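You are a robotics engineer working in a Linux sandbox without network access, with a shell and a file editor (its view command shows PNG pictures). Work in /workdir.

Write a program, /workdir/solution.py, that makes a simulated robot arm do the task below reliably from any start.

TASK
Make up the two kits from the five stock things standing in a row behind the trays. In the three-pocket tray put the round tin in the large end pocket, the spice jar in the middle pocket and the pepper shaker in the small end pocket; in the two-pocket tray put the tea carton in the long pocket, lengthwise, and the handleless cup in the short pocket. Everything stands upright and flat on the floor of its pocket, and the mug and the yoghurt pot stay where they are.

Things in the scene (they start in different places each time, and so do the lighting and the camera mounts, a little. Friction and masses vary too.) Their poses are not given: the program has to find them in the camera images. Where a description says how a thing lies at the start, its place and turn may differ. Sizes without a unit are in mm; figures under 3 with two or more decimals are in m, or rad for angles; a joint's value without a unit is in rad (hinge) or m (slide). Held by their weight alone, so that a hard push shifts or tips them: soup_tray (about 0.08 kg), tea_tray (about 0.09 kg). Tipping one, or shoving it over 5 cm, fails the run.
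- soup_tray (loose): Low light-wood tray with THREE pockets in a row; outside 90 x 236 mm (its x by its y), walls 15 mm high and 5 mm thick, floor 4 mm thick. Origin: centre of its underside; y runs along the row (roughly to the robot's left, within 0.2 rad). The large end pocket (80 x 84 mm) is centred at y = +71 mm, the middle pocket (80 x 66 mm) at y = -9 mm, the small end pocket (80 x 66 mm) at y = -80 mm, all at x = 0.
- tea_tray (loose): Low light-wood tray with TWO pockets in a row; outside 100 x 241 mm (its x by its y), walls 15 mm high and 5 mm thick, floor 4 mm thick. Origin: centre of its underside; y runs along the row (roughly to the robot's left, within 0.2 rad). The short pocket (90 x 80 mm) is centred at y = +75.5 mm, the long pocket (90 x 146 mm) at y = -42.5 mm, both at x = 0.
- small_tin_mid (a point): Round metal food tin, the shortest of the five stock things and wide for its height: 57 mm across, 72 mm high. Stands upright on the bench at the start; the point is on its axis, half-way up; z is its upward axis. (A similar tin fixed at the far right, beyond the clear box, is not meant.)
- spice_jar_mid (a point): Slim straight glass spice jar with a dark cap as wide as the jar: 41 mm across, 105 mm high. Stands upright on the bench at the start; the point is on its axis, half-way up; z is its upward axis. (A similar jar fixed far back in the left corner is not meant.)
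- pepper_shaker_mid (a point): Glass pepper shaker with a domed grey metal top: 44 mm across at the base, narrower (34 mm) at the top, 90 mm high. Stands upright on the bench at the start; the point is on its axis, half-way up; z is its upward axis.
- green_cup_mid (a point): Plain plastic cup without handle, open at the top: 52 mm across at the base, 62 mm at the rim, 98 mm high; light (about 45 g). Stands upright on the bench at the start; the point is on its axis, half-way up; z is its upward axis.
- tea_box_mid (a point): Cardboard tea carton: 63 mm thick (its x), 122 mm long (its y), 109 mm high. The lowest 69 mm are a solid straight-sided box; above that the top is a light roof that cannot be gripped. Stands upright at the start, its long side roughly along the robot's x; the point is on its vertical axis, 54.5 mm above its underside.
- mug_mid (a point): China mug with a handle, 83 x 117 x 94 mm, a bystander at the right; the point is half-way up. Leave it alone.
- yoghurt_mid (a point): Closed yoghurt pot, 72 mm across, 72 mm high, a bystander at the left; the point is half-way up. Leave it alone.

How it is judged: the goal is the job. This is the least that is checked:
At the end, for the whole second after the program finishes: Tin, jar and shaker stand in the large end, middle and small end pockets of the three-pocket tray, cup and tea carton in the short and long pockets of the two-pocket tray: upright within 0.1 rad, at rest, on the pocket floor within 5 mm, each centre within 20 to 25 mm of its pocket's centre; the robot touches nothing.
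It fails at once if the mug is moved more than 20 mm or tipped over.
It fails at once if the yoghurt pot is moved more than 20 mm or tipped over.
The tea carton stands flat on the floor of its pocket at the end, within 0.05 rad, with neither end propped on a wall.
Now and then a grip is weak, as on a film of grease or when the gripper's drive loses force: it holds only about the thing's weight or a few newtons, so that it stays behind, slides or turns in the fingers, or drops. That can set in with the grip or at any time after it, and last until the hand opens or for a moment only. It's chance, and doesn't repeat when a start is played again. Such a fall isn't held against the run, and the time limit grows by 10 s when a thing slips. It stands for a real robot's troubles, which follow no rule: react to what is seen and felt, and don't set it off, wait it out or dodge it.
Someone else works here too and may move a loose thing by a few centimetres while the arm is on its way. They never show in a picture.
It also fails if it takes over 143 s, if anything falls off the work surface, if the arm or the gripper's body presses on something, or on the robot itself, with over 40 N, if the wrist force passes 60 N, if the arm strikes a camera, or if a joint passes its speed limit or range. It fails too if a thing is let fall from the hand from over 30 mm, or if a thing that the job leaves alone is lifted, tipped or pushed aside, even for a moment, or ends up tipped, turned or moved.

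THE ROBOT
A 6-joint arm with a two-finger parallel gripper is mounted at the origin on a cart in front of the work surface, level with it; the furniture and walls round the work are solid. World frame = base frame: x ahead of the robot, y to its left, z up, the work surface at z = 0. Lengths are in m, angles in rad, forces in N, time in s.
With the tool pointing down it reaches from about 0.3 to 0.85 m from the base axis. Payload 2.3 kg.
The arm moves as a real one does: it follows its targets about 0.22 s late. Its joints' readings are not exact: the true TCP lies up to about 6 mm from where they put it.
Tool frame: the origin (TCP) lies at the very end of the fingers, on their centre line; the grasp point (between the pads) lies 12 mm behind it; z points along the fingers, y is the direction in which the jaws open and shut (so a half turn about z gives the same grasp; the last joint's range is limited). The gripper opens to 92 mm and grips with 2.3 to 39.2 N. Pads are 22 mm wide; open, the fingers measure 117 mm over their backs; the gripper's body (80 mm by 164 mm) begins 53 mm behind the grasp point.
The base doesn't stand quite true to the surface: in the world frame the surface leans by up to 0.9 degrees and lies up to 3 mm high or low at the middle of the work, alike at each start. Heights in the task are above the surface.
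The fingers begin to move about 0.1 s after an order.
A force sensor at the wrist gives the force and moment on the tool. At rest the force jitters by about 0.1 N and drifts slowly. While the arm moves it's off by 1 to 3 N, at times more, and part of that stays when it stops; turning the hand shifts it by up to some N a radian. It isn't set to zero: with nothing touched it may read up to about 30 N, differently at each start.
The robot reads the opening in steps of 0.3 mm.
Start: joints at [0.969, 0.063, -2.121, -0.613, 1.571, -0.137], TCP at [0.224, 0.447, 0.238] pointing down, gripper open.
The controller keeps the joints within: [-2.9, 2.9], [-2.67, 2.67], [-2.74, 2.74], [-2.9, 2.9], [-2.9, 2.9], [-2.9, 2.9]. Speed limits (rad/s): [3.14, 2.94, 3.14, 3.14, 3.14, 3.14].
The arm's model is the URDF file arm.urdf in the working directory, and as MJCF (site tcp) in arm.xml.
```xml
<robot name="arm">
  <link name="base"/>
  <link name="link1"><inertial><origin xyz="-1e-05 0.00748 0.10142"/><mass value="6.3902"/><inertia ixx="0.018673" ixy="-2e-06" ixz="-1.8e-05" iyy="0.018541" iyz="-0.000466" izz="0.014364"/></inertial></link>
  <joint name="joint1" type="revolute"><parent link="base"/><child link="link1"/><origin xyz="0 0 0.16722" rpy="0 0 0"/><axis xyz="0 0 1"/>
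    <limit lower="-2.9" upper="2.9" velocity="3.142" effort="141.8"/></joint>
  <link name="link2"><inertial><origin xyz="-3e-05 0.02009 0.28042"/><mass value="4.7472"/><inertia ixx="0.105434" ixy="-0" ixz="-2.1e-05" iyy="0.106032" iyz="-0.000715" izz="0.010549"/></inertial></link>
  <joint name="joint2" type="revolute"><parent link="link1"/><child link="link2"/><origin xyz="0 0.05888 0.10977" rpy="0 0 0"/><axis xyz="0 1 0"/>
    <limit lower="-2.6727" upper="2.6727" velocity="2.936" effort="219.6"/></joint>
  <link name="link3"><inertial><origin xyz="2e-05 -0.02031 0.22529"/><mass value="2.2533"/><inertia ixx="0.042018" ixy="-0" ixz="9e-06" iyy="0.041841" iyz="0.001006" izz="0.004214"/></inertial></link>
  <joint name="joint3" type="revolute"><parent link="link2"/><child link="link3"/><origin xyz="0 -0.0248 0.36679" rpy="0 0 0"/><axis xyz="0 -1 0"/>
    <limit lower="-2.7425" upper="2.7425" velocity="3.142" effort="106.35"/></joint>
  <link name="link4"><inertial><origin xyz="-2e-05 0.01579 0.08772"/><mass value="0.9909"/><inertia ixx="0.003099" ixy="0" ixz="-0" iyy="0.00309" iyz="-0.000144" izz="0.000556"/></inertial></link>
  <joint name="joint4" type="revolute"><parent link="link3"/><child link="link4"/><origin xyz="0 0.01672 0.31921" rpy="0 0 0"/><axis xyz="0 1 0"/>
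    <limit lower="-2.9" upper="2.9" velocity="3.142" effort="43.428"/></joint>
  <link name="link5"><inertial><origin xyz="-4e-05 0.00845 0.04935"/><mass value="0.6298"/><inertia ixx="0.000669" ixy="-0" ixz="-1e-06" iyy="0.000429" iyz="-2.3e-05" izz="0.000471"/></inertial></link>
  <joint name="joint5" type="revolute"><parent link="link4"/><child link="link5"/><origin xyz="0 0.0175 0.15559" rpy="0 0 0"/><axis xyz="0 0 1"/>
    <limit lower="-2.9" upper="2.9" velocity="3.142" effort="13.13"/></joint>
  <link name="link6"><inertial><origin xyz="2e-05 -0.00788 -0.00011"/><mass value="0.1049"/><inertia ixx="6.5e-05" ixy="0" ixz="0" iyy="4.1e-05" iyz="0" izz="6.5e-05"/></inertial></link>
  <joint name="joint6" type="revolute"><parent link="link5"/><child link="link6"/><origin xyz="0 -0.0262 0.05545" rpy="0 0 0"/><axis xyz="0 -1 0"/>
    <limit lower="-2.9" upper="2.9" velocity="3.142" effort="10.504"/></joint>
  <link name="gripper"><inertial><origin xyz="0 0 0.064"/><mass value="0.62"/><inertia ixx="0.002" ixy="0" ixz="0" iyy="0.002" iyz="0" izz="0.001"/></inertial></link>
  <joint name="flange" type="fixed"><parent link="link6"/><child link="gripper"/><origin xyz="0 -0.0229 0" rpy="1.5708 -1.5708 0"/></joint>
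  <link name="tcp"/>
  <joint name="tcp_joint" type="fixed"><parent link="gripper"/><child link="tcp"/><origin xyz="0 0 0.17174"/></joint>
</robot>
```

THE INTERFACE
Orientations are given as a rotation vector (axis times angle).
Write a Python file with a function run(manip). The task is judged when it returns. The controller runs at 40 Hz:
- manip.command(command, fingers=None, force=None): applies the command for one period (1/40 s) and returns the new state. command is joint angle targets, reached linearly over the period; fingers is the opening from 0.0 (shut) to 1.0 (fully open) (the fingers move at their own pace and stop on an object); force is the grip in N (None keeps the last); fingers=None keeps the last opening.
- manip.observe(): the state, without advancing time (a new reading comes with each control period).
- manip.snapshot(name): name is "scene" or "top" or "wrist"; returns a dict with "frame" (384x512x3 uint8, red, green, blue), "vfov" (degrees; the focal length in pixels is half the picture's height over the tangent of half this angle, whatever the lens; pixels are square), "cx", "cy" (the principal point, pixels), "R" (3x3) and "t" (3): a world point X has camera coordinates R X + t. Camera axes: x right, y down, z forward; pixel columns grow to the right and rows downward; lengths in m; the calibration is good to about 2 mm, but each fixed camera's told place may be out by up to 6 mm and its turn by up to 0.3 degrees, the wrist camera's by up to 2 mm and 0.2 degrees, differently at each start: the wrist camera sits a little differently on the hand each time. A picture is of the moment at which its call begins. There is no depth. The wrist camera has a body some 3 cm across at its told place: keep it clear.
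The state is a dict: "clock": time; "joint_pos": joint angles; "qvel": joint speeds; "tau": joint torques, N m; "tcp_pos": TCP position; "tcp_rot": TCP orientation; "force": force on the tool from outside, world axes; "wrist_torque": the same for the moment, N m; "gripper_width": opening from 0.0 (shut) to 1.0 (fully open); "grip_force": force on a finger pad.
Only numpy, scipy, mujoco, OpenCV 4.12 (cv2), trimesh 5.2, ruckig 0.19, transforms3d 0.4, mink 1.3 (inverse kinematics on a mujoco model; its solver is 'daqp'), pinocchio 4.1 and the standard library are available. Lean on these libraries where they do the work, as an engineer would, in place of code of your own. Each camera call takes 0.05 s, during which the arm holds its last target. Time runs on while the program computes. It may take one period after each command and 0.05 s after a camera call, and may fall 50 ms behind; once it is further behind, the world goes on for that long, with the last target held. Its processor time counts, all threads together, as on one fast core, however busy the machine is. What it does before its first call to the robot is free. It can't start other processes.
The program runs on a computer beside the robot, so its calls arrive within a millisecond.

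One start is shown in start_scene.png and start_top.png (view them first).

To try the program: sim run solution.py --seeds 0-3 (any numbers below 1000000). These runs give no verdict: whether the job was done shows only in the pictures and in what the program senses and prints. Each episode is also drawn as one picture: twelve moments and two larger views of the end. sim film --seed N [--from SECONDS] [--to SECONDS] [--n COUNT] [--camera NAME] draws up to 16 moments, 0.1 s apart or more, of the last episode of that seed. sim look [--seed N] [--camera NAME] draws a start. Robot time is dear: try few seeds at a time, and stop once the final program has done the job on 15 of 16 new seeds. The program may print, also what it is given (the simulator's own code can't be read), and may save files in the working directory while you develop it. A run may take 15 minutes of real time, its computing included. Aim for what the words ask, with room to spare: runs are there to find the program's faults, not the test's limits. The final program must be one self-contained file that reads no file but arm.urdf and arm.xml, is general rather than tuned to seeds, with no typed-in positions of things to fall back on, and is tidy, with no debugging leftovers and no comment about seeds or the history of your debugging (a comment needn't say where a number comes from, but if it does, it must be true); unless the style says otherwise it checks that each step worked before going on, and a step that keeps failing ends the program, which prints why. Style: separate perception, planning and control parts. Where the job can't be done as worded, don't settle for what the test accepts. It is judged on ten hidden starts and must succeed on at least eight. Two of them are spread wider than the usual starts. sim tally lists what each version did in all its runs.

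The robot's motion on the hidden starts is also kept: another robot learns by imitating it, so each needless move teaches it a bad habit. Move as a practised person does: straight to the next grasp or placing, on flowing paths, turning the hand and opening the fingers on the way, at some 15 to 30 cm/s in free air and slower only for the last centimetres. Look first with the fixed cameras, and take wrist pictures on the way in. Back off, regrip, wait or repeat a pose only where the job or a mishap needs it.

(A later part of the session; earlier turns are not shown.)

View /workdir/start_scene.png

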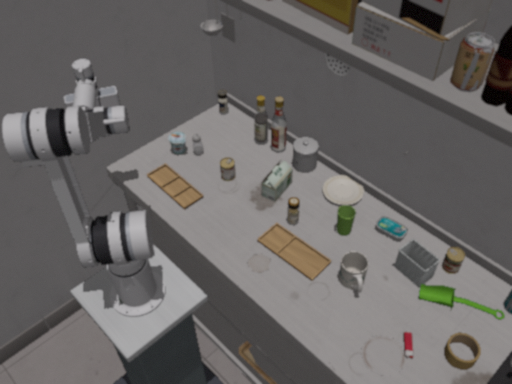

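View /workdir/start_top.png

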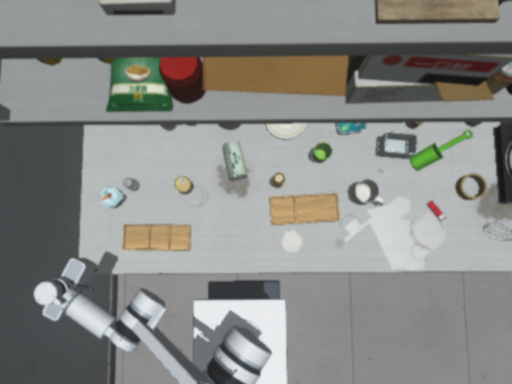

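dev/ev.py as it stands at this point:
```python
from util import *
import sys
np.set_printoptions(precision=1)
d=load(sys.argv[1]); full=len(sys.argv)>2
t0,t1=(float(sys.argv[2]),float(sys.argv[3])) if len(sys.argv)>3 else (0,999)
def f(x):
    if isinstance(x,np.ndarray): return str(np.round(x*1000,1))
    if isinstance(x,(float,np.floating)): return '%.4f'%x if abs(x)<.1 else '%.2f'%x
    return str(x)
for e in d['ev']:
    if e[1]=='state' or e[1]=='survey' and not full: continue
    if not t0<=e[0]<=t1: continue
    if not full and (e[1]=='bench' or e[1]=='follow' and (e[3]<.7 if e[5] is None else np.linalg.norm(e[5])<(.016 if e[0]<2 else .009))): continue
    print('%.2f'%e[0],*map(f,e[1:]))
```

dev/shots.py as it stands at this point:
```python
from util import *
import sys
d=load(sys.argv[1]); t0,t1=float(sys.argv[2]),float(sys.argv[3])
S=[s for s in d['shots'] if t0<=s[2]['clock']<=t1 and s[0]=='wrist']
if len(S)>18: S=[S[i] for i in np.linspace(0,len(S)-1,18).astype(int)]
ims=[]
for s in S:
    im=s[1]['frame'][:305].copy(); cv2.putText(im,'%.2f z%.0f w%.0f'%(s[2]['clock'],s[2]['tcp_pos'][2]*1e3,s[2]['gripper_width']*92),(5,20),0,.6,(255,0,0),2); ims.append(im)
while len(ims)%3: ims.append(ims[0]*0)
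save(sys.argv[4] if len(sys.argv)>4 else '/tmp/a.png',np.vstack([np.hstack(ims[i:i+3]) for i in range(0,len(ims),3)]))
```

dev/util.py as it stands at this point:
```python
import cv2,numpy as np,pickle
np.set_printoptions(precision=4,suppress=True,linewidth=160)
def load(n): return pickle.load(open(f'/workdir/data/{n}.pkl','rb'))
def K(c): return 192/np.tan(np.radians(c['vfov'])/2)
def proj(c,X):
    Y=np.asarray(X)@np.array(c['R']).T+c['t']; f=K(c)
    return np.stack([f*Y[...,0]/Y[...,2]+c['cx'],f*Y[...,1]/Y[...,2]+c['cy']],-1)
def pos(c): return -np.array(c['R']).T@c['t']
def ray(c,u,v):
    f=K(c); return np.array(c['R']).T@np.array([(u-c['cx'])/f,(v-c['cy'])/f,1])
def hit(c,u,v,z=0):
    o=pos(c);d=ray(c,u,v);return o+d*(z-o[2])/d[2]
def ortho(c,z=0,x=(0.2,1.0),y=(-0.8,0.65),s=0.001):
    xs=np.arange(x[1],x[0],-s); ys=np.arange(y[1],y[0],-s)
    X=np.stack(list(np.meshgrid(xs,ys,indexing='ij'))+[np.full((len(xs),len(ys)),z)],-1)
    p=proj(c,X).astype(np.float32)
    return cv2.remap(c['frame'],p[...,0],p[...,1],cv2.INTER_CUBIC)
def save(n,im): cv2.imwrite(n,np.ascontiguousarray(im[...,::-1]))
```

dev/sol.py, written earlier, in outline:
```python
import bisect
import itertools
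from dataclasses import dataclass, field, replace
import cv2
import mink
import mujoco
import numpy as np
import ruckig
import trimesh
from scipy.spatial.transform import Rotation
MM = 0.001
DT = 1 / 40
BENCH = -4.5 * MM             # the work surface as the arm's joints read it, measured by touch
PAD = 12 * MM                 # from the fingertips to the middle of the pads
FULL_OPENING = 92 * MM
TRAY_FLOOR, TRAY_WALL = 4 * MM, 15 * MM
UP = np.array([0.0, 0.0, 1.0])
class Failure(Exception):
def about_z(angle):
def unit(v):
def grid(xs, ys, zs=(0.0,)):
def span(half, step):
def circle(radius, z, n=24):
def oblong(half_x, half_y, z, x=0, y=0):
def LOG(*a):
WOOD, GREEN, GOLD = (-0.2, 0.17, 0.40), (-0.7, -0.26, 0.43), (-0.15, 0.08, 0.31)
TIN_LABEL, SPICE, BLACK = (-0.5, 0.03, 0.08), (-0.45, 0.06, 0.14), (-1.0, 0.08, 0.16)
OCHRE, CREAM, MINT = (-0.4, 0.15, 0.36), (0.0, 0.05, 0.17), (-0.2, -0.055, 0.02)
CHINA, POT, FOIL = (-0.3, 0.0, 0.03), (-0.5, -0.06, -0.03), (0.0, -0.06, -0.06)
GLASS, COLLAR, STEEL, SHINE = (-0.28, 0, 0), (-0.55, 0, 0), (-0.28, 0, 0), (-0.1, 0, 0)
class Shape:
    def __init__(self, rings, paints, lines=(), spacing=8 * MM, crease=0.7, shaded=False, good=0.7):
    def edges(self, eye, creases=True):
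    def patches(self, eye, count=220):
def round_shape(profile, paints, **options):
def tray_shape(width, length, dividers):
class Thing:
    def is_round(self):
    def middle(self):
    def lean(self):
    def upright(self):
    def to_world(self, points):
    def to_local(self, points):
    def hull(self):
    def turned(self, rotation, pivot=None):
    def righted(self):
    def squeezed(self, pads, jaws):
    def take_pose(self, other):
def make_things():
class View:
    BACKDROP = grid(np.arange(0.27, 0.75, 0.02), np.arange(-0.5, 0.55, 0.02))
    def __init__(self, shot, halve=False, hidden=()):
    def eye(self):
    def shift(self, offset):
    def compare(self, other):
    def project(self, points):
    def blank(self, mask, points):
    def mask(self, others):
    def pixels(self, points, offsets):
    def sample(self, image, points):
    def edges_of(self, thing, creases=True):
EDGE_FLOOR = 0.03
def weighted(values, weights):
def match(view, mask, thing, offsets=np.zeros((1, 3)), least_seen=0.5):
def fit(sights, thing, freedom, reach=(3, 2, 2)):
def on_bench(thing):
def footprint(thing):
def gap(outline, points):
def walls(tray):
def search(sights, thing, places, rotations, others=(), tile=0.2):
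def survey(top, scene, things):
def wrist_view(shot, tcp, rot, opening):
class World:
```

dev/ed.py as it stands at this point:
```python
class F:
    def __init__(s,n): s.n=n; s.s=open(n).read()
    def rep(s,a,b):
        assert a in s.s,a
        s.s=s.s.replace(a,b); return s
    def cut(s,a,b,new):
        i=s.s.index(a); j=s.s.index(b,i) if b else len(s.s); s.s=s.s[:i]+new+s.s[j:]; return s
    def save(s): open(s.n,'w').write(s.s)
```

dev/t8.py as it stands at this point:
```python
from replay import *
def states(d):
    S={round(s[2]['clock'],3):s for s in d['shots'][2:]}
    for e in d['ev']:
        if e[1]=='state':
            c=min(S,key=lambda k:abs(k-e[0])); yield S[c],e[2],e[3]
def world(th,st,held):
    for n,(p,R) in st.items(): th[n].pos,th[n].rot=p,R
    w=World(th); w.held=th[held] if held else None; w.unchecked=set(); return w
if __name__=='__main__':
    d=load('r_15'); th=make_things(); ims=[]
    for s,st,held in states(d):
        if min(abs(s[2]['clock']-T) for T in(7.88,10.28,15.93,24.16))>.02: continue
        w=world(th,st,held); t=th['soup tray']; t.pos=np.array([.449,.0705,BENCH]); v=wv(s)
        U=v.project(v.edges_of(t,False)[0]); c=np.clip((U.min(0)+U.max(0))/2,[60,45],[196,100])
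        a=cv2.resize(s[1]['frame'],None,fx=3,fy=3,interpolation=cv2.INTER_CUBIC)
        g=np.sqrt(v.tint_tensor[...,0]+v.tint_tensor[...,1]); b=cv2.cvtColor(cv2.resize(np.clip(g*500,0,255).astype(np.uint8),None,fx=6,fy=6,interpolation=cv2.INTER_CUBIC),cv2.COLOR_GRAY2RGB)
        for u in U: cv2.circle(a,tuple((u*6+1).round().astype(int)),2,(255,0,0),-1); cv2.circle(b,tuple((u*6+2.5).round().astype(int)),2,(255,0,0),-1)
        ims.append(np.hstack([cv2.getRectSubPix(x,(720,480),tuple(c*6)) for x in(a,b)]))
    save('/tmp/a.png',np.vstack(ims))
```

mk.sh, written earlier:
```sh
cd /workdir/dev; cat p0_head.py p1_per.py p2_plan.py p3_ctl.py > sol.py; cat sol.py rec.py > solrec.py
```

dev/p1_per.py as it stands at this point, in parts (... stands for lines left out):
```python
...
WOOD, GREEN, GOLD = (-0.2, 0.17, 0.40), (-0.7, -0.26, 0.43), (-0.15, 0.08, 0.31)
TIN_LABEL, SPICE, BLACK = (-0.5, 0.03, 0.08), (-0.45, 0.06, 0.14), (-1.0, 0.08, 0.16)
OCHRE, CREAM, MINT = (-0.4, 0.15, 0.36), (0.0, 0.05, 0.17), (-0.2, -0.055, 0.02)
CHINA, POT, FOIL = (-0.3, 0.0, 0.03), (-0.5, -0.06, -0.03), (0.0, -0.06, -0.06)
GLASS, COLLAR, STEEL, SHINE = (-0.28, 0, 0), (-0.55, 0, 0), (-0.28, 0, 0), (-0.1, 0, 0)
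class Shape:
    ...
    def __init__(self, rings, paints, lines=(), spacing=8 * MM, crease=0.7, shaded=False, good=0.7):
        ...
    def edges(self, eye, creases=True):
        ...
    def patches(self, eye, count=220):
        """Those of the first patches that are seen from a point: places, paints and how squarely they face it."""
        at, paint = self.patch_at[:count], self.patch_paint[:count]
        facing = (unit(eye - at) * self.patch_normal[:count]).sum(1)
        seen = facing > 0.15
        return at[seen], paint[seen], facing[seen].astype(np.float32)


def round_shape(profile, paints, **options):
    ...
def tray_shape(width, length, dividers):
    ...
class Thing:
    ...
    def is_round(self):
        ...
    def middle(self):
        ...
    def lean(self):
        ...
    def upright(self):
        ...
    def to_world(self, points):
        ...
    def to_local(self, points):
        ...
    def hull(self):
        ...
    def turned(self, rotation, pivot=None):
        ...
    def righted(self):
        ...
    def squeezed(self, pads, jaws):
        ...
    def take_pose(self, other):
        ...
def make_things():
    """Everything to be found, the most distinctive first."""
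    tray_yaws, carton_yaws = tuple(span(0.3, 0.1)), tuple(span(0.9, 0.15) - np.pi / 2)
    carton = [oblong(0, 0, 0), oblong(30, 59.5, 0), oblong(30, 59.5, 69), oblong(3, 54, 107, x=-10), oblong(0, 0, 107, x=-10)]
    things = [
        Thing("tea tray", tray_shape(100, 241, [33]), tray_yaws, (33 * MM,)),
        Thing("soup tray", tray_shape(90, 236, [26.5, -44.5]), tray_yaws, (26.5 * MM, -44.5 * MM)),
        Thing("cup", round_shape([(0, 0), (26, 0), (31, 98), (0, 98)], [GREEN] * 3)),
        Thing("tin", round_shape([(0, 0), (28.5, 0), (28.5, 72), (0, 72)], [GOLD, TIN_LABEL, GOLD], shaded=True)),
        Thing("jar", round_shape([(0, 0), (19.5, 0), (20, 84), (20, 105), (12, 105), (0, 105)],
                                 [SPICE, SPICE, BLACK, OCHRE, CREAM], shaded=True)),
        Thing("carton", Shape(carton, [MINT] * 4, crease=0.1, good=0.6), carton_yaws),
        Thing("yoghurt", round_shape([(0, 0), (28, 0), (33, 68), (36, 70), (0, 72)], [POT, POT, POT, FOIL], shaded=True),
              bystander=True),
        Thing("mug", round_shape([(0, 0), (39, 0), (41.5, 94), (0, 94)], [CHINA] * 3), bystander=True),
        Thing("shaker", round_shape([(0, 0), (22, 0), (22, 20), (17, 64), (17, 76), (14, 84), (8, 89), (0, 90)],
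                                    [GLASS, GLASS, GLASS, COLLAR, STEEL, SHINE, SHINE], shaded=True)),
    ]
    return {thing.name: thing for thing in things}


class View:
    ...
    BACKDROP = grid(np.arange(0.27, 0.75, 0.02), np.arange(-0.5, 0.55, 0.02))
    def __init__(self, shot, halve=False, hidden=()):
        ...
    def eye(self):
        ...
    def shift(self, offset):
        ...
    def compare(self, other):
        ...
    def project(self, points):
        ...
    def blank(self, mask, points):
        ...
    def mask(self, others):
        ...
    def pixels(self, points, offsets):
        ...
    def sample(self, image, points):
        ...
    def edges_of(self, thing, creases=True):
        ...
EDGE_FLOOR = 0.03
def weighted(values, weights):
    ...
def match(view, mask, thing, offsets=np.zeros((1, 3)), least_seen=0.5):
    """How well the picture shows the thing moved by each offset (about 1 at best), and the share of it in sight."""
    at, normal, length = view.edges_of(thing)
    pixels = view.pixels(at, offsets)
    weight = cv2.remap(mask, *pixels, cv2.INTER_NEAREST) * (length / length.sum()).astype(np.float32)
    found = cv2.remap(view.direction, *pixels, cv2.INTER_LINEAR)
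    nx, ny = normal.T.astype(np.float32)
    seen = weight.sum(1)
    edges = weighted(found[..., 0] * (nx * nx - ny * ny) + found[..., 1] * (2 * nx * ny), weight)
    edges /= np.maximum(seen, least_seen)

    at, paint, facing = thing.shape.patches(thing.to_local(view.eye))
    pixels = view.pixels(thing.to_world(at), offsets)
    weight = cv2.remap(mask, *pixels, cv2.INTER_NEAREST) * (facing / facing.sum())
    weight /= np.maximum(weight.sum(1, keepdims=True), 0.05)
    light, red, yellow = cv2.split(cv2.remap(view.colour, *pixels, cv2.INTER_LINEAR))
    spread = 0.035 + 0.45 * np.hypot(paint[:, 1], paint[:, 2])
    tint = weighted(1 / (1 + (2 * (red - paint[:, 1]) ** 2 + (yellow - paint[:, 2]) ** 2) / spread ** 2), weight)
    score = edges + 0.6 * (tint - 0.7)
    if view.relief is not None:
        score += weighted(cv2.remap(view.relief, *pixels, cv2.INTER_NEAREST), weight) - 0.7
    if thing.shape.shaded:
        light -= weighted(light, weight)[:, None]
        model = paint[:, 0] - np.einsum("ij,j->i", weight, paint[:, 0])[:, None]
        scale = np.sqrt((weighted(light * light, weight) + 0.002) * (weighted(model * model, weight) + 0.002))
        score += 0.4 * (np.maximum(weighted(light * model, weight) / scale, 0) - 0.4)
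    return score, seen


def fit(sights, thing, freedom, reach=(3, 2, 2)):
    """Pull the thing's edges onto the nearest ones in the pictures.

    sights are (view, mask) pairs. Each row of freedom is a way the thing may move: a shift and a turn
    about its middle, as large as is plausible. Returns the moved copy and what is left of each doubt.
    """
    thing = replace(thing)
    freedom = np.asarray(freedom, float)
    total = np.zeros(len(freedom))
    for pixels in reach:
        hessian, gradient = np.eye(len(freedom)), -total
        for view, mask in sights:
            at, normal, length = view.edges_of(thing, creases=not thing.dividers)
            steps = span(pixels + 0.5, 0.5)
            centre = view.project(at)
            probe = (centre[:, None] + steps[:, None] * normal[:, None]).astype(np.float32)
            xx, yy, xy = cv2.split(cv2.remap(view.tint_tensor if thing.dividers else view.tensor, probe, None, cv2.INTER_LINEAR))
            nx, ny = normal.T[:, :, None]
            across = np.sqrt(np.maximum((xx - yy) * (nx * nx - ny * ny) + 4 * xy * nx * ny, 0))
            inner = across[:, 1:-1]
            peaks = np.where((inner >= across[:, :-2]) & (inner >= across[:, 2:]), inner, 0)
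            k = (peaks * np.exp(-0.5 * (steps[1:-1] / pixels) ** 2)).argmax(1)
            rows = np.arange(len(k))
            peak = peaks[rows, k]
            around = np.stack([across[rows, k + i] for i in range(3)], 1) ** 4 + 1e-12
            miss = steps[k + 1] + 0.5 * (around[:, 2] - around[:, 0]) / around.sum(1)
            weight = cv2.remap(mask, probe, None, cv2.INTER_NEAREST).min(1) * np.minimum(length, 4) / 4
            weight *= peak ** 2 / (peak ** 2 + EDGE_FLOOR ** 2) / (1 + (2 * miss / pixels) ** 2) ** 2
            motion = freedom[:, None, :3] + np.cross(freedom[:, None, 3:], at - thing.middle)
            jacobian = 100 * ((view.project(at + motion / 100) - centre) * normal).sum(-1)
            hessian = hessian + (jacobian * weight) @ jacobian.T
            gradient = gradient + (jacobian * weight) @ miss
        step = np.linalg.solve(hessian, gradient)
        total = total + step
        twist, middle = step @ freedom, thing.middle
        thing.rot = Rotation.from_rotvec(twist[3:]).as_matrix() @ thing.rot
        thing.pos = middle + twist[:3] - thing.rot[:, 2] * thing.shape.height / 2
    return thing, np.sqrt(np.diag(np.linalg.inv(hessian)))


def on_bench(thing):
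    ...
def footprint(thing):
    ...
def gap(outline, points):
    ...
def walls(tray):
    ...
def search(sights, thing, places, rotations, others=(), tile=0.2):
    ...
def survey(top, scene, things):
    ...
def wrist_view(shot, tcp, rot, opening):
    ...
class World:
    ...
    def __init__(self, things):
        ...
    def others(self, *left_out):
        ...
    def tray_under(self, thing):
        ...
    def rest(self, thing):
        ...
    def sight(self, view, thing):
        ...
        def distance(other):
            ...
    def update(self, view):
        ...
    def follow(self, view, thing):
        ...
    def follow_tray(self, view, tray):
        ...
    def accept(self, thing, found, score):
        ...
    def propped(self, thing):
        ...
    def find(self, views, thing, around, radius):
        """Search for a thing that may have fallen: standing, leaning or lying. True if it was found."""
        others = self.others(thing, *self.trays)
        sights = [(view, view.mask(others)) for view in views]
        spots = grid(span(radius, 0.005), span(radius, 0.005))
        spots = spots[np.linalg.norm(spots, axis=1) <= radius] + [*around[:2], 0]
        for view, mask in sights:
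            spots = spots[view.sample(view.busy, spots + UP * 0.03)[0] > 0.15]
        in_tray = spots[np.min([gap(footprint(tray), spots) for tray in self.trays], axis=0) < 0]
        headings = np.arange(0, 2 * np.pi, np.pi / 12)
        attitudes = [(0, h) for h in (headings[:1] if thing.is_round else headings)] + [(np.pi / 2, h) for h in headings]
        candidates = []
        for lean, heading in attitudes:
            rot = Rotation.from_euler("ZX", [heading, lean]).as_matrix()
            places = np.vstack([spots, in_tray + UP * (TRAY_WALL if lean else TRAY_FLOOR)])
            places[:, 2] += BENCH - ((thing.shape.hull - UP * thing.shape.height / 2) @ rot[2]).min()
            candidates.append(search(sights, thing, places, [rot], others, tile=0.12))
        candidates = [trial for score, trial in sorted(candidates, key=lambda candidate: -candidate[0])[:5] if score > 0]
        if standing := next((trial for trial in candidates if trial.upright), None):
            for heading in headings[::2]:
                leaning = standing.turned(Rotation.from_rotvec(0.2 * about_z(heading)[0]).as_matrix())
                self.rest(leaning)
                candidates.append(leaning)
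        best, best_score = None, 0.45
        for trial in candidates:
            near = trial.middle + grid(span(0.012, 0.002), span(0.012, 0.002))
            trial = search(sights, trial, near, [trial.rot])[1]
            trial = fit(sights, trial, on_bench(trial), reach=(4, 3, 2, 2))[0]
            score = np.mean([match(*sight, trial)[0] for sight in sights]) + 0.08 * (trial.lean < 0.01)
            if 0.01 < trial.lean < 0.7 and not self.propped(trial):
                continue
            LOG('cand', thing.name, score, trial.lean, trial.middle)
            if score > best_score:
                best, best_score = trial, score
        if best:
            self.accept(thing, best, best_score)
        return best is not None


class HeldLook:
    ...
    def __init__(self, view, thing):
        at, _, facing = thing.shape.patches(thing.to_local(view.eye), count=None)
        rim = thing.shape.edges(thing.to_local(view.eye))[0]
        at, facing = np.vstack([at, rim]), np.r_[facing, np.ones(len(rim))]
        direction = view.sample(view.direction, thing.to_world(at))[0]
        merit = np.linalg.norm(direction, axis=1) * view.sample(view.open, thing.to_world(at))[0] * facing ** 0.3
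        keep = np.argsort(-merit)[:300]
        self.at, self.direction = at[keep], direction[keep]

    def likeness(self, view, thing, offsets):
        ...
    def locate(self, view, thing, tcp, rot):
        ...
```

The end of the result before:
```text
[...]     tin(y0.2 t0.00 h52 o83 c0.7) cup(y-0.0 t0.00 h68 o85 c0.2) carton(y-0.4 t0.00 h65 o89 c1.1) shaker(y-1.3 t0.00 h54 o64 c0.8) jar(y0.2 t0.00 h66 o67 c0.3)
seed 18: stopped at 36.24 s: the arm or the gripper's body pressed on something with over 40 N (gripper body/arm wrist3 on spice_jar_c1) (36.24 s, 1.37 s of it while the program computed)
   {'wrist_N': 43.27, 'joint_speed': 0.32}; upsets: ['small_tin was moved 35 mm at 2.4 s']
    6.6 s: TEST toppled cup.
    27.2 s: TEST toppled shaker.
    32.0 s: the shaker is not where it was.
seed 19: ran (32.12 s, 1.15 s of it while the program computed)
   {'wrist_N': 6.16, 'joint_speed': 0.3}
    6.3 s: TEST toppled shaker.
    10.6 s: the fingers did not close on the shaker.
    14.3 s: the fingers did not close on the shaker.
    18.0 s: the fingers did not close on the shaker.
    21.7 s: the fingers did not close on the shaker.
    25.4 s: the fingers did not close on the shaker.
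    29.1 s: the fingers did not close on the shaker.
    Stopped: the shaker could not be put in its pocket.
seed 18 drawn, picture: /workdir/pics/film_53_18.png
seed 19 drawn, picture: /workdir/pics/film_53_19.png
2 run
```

```bash
cd /workdir/dev; python ev.py t_18 6 37 | grep "cand\|MISH\|grasp\|grip\|touch\|follow shaker\|follow jar\|follow cup" | awk '!($1>15 && $1<27)' | cut -c1-170; python ev.py t_19 6 15 | grep "cand\|MISH\|grasp\|grip\|follow shaker"| cut -c1-170; python shots.py t_18 26 37; python shots.py t_19 6 11 /tmp/b.png
```

View /tmp/a.png

View /tmp/b.png

```text
6.59 MISHAP TEST toppled cup
8.97 cand cup 1.06 1.56 [684.5 393.5  24.2]
8.97 cand cup 0.83 1.57 [682.8 394.   25.7]
8.97 cand cup 0.80 1.58 [685.7 395.5  25.8]
8.97 cand cup 1.05 1.54 [684.6 393.9  24.5]
8.97 cand cup 0.76 1.55 [682.3 393.9  26. ]
9.18 follow cup 1.00 1.08 [ 1.3  0.6 -3. ] [687.3 344.6  23.7]
9.33 follow cup 1.00 1.09 [ 3.   0.7 -2.5] [688.6 345.2  20.6]
9.48 follow cup 1.00 1.10 [-1.   0.3 -2.1] [691.7 345.9  18.1]
9.48 grasp cup Grasp(point=array([3.90383811e-05, 5.99158315e-03, 6.89152894e-02]), yaw=np.float64(1.6508742603484223), tilt=np.float64(0.6), opening=0.07500000000000001,
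10.01 follow cup 1.00 1.10 [ 0.1  0.1 -1.3] [690.7 346.2  16. ]
10.53 follow cup 1.00 0.94 [ 0.4 -0.7  0.1] [690.8 346.4  14.7]
11.23 follow cup 1.00 0.98 [-0.8 -1.6  0.2] [691.1 345.7  14.8]
11.73 follow cup 0.94 1.00 [ 0.  -0.   1.8] [690.4 344.1  15. ]
12.21 grip cup 0.0574 13.97 [0.3 0.3 1.8]
27.18 MISHAP TEST toppled shaker
29.91 cand shaker 0.42 1.57 [577.9   2.2  17. ]
29.91 cand shaker 0.47 0.0000 [564.6  20.   40.5]
29.91 cand shaker 0.34 1.57 [600.5  72.9  17.5]
29.91 cand shaker 0.40 1.56 [433.7  76.2  17.5]
29.91 cand shaker 0.39 1.57 [503.3  26.4  17.5]
30.18 follow jar 1.00 0.86 [21.4 -0.7  0. ] [574.4 -56.8  -4.5]
30.18 follow shaker 1.00 0.39 [-0.1  0.1  0. ] [564.6  20.   -4.5]
30.18 grasp shaker Grasp(point=array([0.   , 0.   , 0.054]), yaw=np.float64(-1.047197551196599), tilt=0, opening=0.064, cost=0.0) 0.51
30.88 follow jar 1.00 0.99 [ 0.5 -0.   0. ] [595.9 -57.5  -4.5]
30.88 follow shaker 1.00 0.35 None [563.6  21.2  -4.5]
31.18 follow jar 1.00 0.97 [0.1 0.4 0. ] [596.4 -57.5  -4.5]
31.18 follow shaker 1.00 0.35 None [563.6  21.2  -4.5]
31.38 follow jar 1.00 0.96 [0.  0.2 0. ] [596.5 -57.1  -4.5]
31.38 follow shaker 1.00 0.35 None [563.6  21.2  -4.5]
31.57 follow jar 1.00 0.96 [-0.1  0.   0. ] [596.6 -56.9  -4.5]
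31.57 follow shaker 1.00 0.35 None [563.6  21.2  -4.5]
31.75 follow jar 1.00 0.97 [-0.  -0.1  0. ] [596.4 -56.8  -4.5]
31.75 follow shaker 1.00 0.35 None [563.6  21.2  -4.5]
31.95 follow jar 1.00 0.98 [ 0.  -0.1  0. ] [596.4 -56.9  -4.5]
31.95 follow shaker 1.00 0.35 None [563.6  21.2  -4.5]
32.02 follow jar 1.00 0.97 [ 0. -0.  0.] [596.4 -56.9  -4.5]
32.02 follow shaker 1.00 0.35 None [563.6  21.2  -4.5]
32.02 MISHAP the shaker is not where it was
32.02 follow jar 1.00 0.97 [-0.  0.  0.] [596.4 -56.9  -4.5]
32.02 follow shaker 1.00 0.35 None [563.6  21.2  -4.5]
33.17 cand shaker 0.50 1.57 [577.9   2.2  17. ]
33.17 cand shaker 0.45 1.57 [459.5 -34.   17.8]
33.17 cand shaker 0.47 0.0000 [565.9  19.1  40.5]
33.17 cand shaker 0.37 1.57 [503.5  24.6  17.6]
33.17 cand shaker 0.36 1.57 [564.2  25.5  17.6]
33.42 follow jar 0.89 1.01 [-0.6 -0.4  0. ] [596.4 -56.9  -4.5]
33.42 follow shaker 1.00 0.47 [ 0.1  0.3 -0.6] [555.9  41.4  17. ]
33.42 grasp shaker Grasp(point=array([-1.12270542e-05,  1.99996197e-03,  6.29948928e-02]), yaw=np.float64(-1.0595920392400815), tilt=np.float64(0.75), opening=0.064, cost
34.57 follow jar 1.00 1.00 [ 0.2 -0.2  0. ] [595.8 -57.3  -4.5]
34.57 follow shaker 0.92 0.70 [ 0.1 -0.6 -0.4] [556.   41.8  16.4]
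35.09 follow jar 1.00 1.05 [-0.1  0.4  0. ] [596.  -57.5  -4.5]
35.09 follow shaker 0.67 0.69 [ 0.9  1.  -0.4] [556.1  41.2  16. ]
35.62 follow jar 0.97 0.93 [0.2 0.1 0. ] [595.9 -57.1  -4.5]
35.94 follow jar 1.00 0.93 [0.2 0.4 0. ] [596.2 -57.   -4.5]
6.26 MISHAP TEST toppled shaker
8.08 cand shaker 0.66 0.0000 [596.  247.4  40.5]
8.08 cand shaker 0.38 1.57 [608.9 176.2  17.5]
8.08 cand shaker 0.36 1.57 [604.9 175.9  17.4]
8.08 cand shaker 0.30 1.57 [665.7 290.   17.6]
8.08 cand shaker 0.41 1.58 [602.3 214.3  17.4]
8.32 follow shaker 1.00 0.58 [-1.3  0.2  0. ] [596.  247.4  -4.5]
8.32 grasp shaker Grasp(point=array([0.   , 0.   , 0.054]), yaw=np.float64(1.6755160819145534), tilt=0, opening=0.064, cost=0.0) 0.75
8.84 follow shaker 1.00 0.54 [2.3 1.6 0. ] [594.7 247.6  -4.5]
9.52 follow shaker 1.00 0.47 [3.5 8.  0. ] [597.1 249.2  -4.5]
9.79 follow shaker 0.92 0.47 [-2.2  5.7  0. ] [600.6 257.2  -4.5]
9.99 follow shaker 0.92 0.41 [-0.3 -4.   0. ] [598.3 262.9  -4.5]
10.57 grip shaker 0.0270 0.0000 [ 0.1 -0.2  0.2]
10.57 MISHAP the fingers did not close on the shaker
12.02 cand shaker 0.68 0.0000 [598.  247.   40.5]
12.02 cand shaker 0.51 1.58 [658.3 224.   17.3]
12.02 cand shaker 0.37 1.56 [595.1 241.   17.5]
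12.02 cand shaker 0.34 1.57 [682.7 290.   17.6]
12.02 cand shaker 0.34 1.57 [593.5 251.5  17.4]
12.28 follow shaker 1.00 0.60 [ 0.2 -0.2  0. ] [598.  247.   -4.5]
12.28 grasp shaker Grasp(point=array([0.   , 0.   , 0.054]), yaw=np.float64(1.6755160819145531), tilt=0, opening=0.064, cost=0.0) 0.74
12.81 follow shaker 1.00 0.58 [0.1 2.2 0. ] [598.2 246.8  -4.5]
13.48 follow shaker 1.00 0.45 [-0.5  6.2  0. ] [598.2 248.9  -4.5]
13.73 follow shaker 0.89 0.44 [3.2 2.1 0. ] [597.8 255.1  -4.5]
14.31 grip shaker 0.0270 0.0000 [ 0.2 -0.1  0.4]
14.31 MISHAP the fingers did not close on the shaker
```

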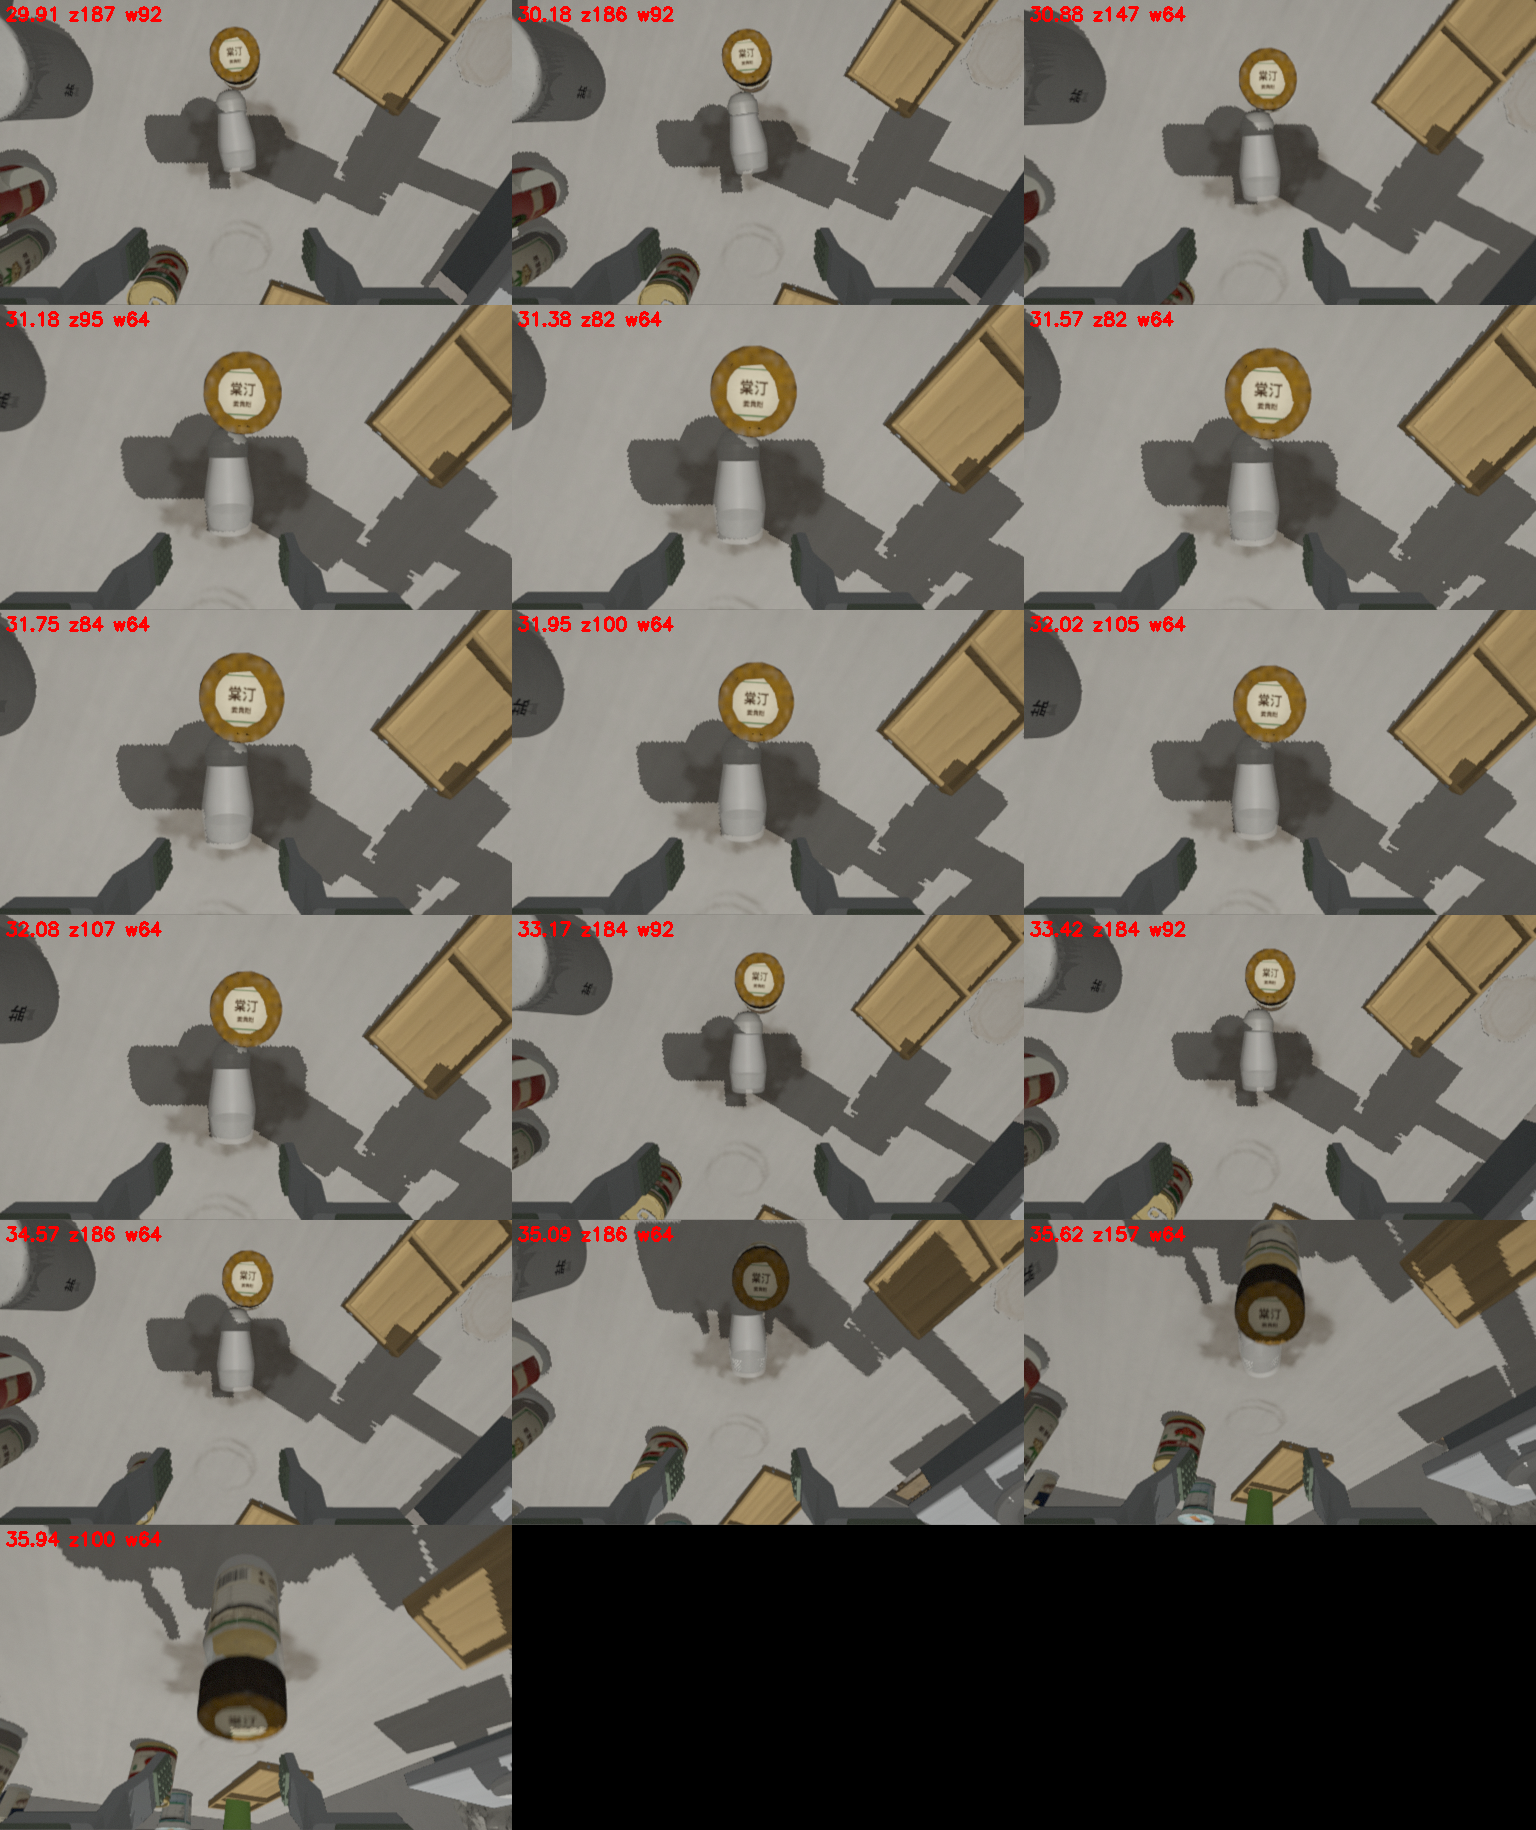

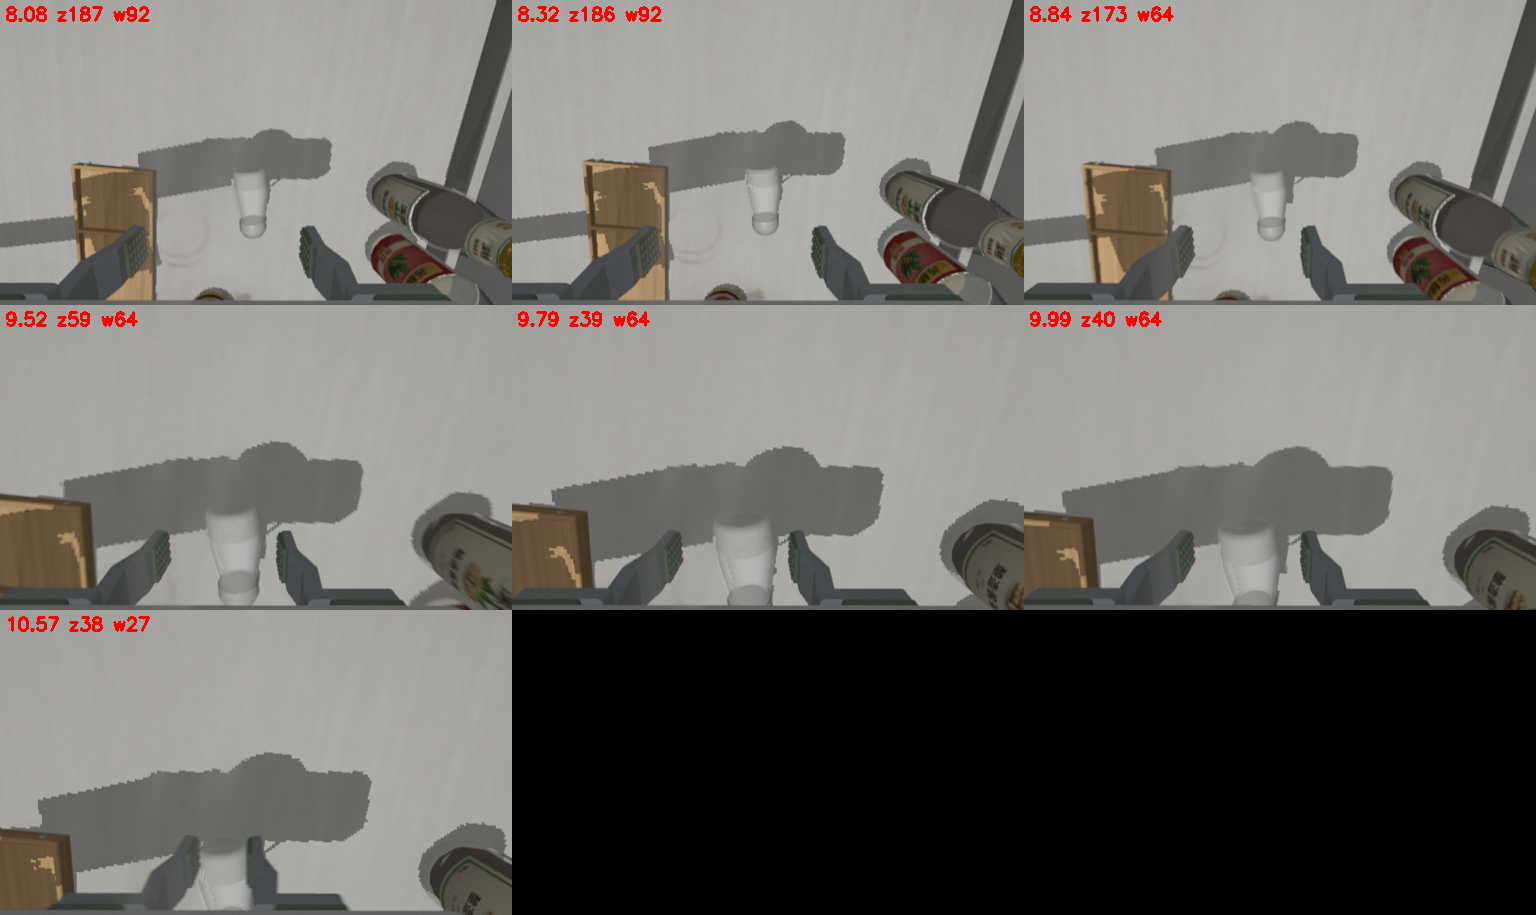

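```bash
cd /workdir/dev; export OPENBLAS_NUM_THREADS=1; python - <<'E'
from util import *
for n,T in [('r_2',7.1),('r_3',2.2),('r_8',3.2),('r_9',2.4),('r_13',2.4),('r_16',8.1),('t_18',2.4)]:
    d=load(n); s=min((l[3] for l in d['log']),key=lambda s:abs(s['clock']-T)); from sol import *
    th=make_things(); survey(View(d['shots'][0][1]),View(d['shots'][1][1]),th); print(n,(s['tcp_pos']-th['tin'].middle).round(3),np.linalg.norm(s['tcp_pos']-th['tin'].middle).round(3))
E
python - <<'E'
from ed import F
f=F('p1_per.py')
f.rep("""        at, paint = self.patch_at[:count], self.patch_paint[:count]
        facing = (unit(eye - at) * self.patch_normal[:count]).sum(1)
        seen = facing > 0.15
        return at[seen], paint[seen], facing[seen].astype(np.float32)
""","""        at, normal, paint = self.patch_at[:count], self.patch_normal[:count], self.patch_paint[:count]
        facing = (unit(eye - at) * normal).sum(1)
        seen = facing > 0.15
        return at[seen], normal[seen], paint[seen], facing[seen].astype(np.float32)
""").rep("places, paints and how","places, normals, paints and how")
f.rep("at, paint, facing = thing.shape.patches(","at, normal, paint, facing = thing.shape.patches(").rep("at, _, facing = thing.shape.patches(","at, _, _, facing = thing.shape.patches(")
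f.rep("""        model = paint[:, 0] - np.einsum("ij,j->i", weight, paint[:, 0])[:, None]
""","""        # The paints are those of the standing thing; what a fall turns upward is brighter.
        shade = (paint[:, 0] + 0.45 * (normal @ thing.rot[2] - normal[:, 2])).astype(np.float32)
        model = shade - np.einsum("ij,j->i", weight, shade)[:, None]
""")
f.rep("[(0, 0), (22, 0), (22, 20), (17, 64), (17, 76), (14, 84), (8, 89), (0, 90)]","[(0, 0), (21, 0), (22, 20), (16.5, 64), (16.7, 76), (14, 84), (8, 89), (0, 90)]")
f.rep("""        for view, mask in sights:
            spots = spots[view.sample(view.busy, spots + UP * 0.03)[0] > 0.15]
""","""        spots = spots[np.max([view.sample(view.busy * mask, spots + UP * 0.03)[0] for view, mask in sights], axis=0) > 0.15]
""")
f.rep("+ 0.08 * (trial.lean < 0.01)","- 0.08 * (0.01 < trial.lean < 0.7)")
f.save()
E
sh mk.sh; cat > t11.py <<'E'
from t8 import *
def test(run,name,Ts):
    d=load(run); th=make_things(); ST=list(states(d)); s,st,held=min(ST,key=lambda x:abs(x[0][2]['clock']-Ts[-1])); w=world(th,st,None)
    V=[wv(min(d['shots'][2:],key=lambda s:abs(s[2]['clock']-T))) for T in Ts]; ev=[]; sol.LOG=lambda *a: ev.append(a); t0=time.process_time()
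    ok=w.find(V,th[name],th[name].middle,.14); print(run,name,Ts,ok,'%.2fs'%(time.process_time()-t0),'lean %.2f head %.2f'%(th[name].lean,heading_of(th[name].rot[:,2])),th[name].middle,' '.join('%.2f/%.1f'%(e[2],e[3]) for e in ev if e[0]=='cand'))
if __name__=='__main__':
    test('t_18','shaker',[30.18]); test('t_18','shaker',[30.18,30.88]); test('t_18','shaker',[33.42,34.57]);test('t_18','shaker',[33.42,35.09]); test('t_19','shaker',[8.32]); test('t_19','shaker',[8.32,9.52]); test('r_17','shaker',[6.35]);test('r_17','shaker',[6.35,7.32]); test('t_18','cup',[9.18])
E
python t11.py
```

```text
r_2 [-0.121  0.148  0.041] 0.196
r_3 [-0.191  0.01   0.206] 0.281
r_8 [-0.026  0.163  0.068] 0.178
r_9 [-0.115  0.105  0.099] 0.184
r_13 [-0.124  0.111  0.174] 0.241
r_16 [-0.086  0.225  0.108] 0.264
t_18 [-0.023  0.116  0.13 ] 0.175
t_18 shaker [30.18] True 0.18s lean 1.57 head -1.07 [0.5779 0.0024 0.017 ] 0.64/1.6 0.38/0.0 0.41/1.6 0.44/1.6 0.44/1.6
t_18 shaker [30.18, 30.88] True 0.30s lean 1.57 head -1.06 [0.5787 0.0016 0.0165] 0.74/1.6 0.42/1.6 0.41/1.6 0.34/1.6 0.36/1.6
t_18 shaker [33.42, 34.57] True 0.33s lean 1.57 head -1.05 [0.5782 0.0021 0.0165] 0.79/1.6 0.43/1.6 0.45/1.6 0.58/1.6 0.44/0.0
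t_18 shaker [33.42, 35.09] True 0.34s lean 1.57 head -1.06 [0.5782 0.0024 0.0165] 0.81/1.6 0.44/1.6 0.29/1.6 0.33/0.0 0.27/1.6
t_19 shaker [8.32] True 0.14s lean 0.00 head 0.00 [0.5955 0.248  0.0405] 0.58/0.0 0.50/1.6 0.42/1.6 0.32/1.6 0.35/1.6
t_19 shaker [8.32, 9.52] True 0.28s lean 1.57 head 1.82 [0.6347 0.2364 0.0174] 0.48/1.6 0.36/0.0 0.46/1.6 0.41/1.6 0.34/1.6
r_17 shaker [6.35] True 0.22s lean 0.00 head 0.00 [ 0.5415 -0.0716  0.0405] 0.79/0.0 0.39/1.6 0.56/1.6 0.60/1.6 0.55/1.6
r_17 shaker [6.35, 7.32] True 0.43s lean 0.00 head 0.00 [ 0.5423 -0.0702  0.0405] 0.76/0.0 0.45/1.6 0.39/1.5 0.35/1.6 0.38/1.6
t_18 cup [9.18] True 0.11s lean 1.56 head 1.63 [0.6847 0.3937 0.0241] 1.06/1.6 0.83/1.6 0.80/1.6 1.05/1.5 0.81/1.5
```

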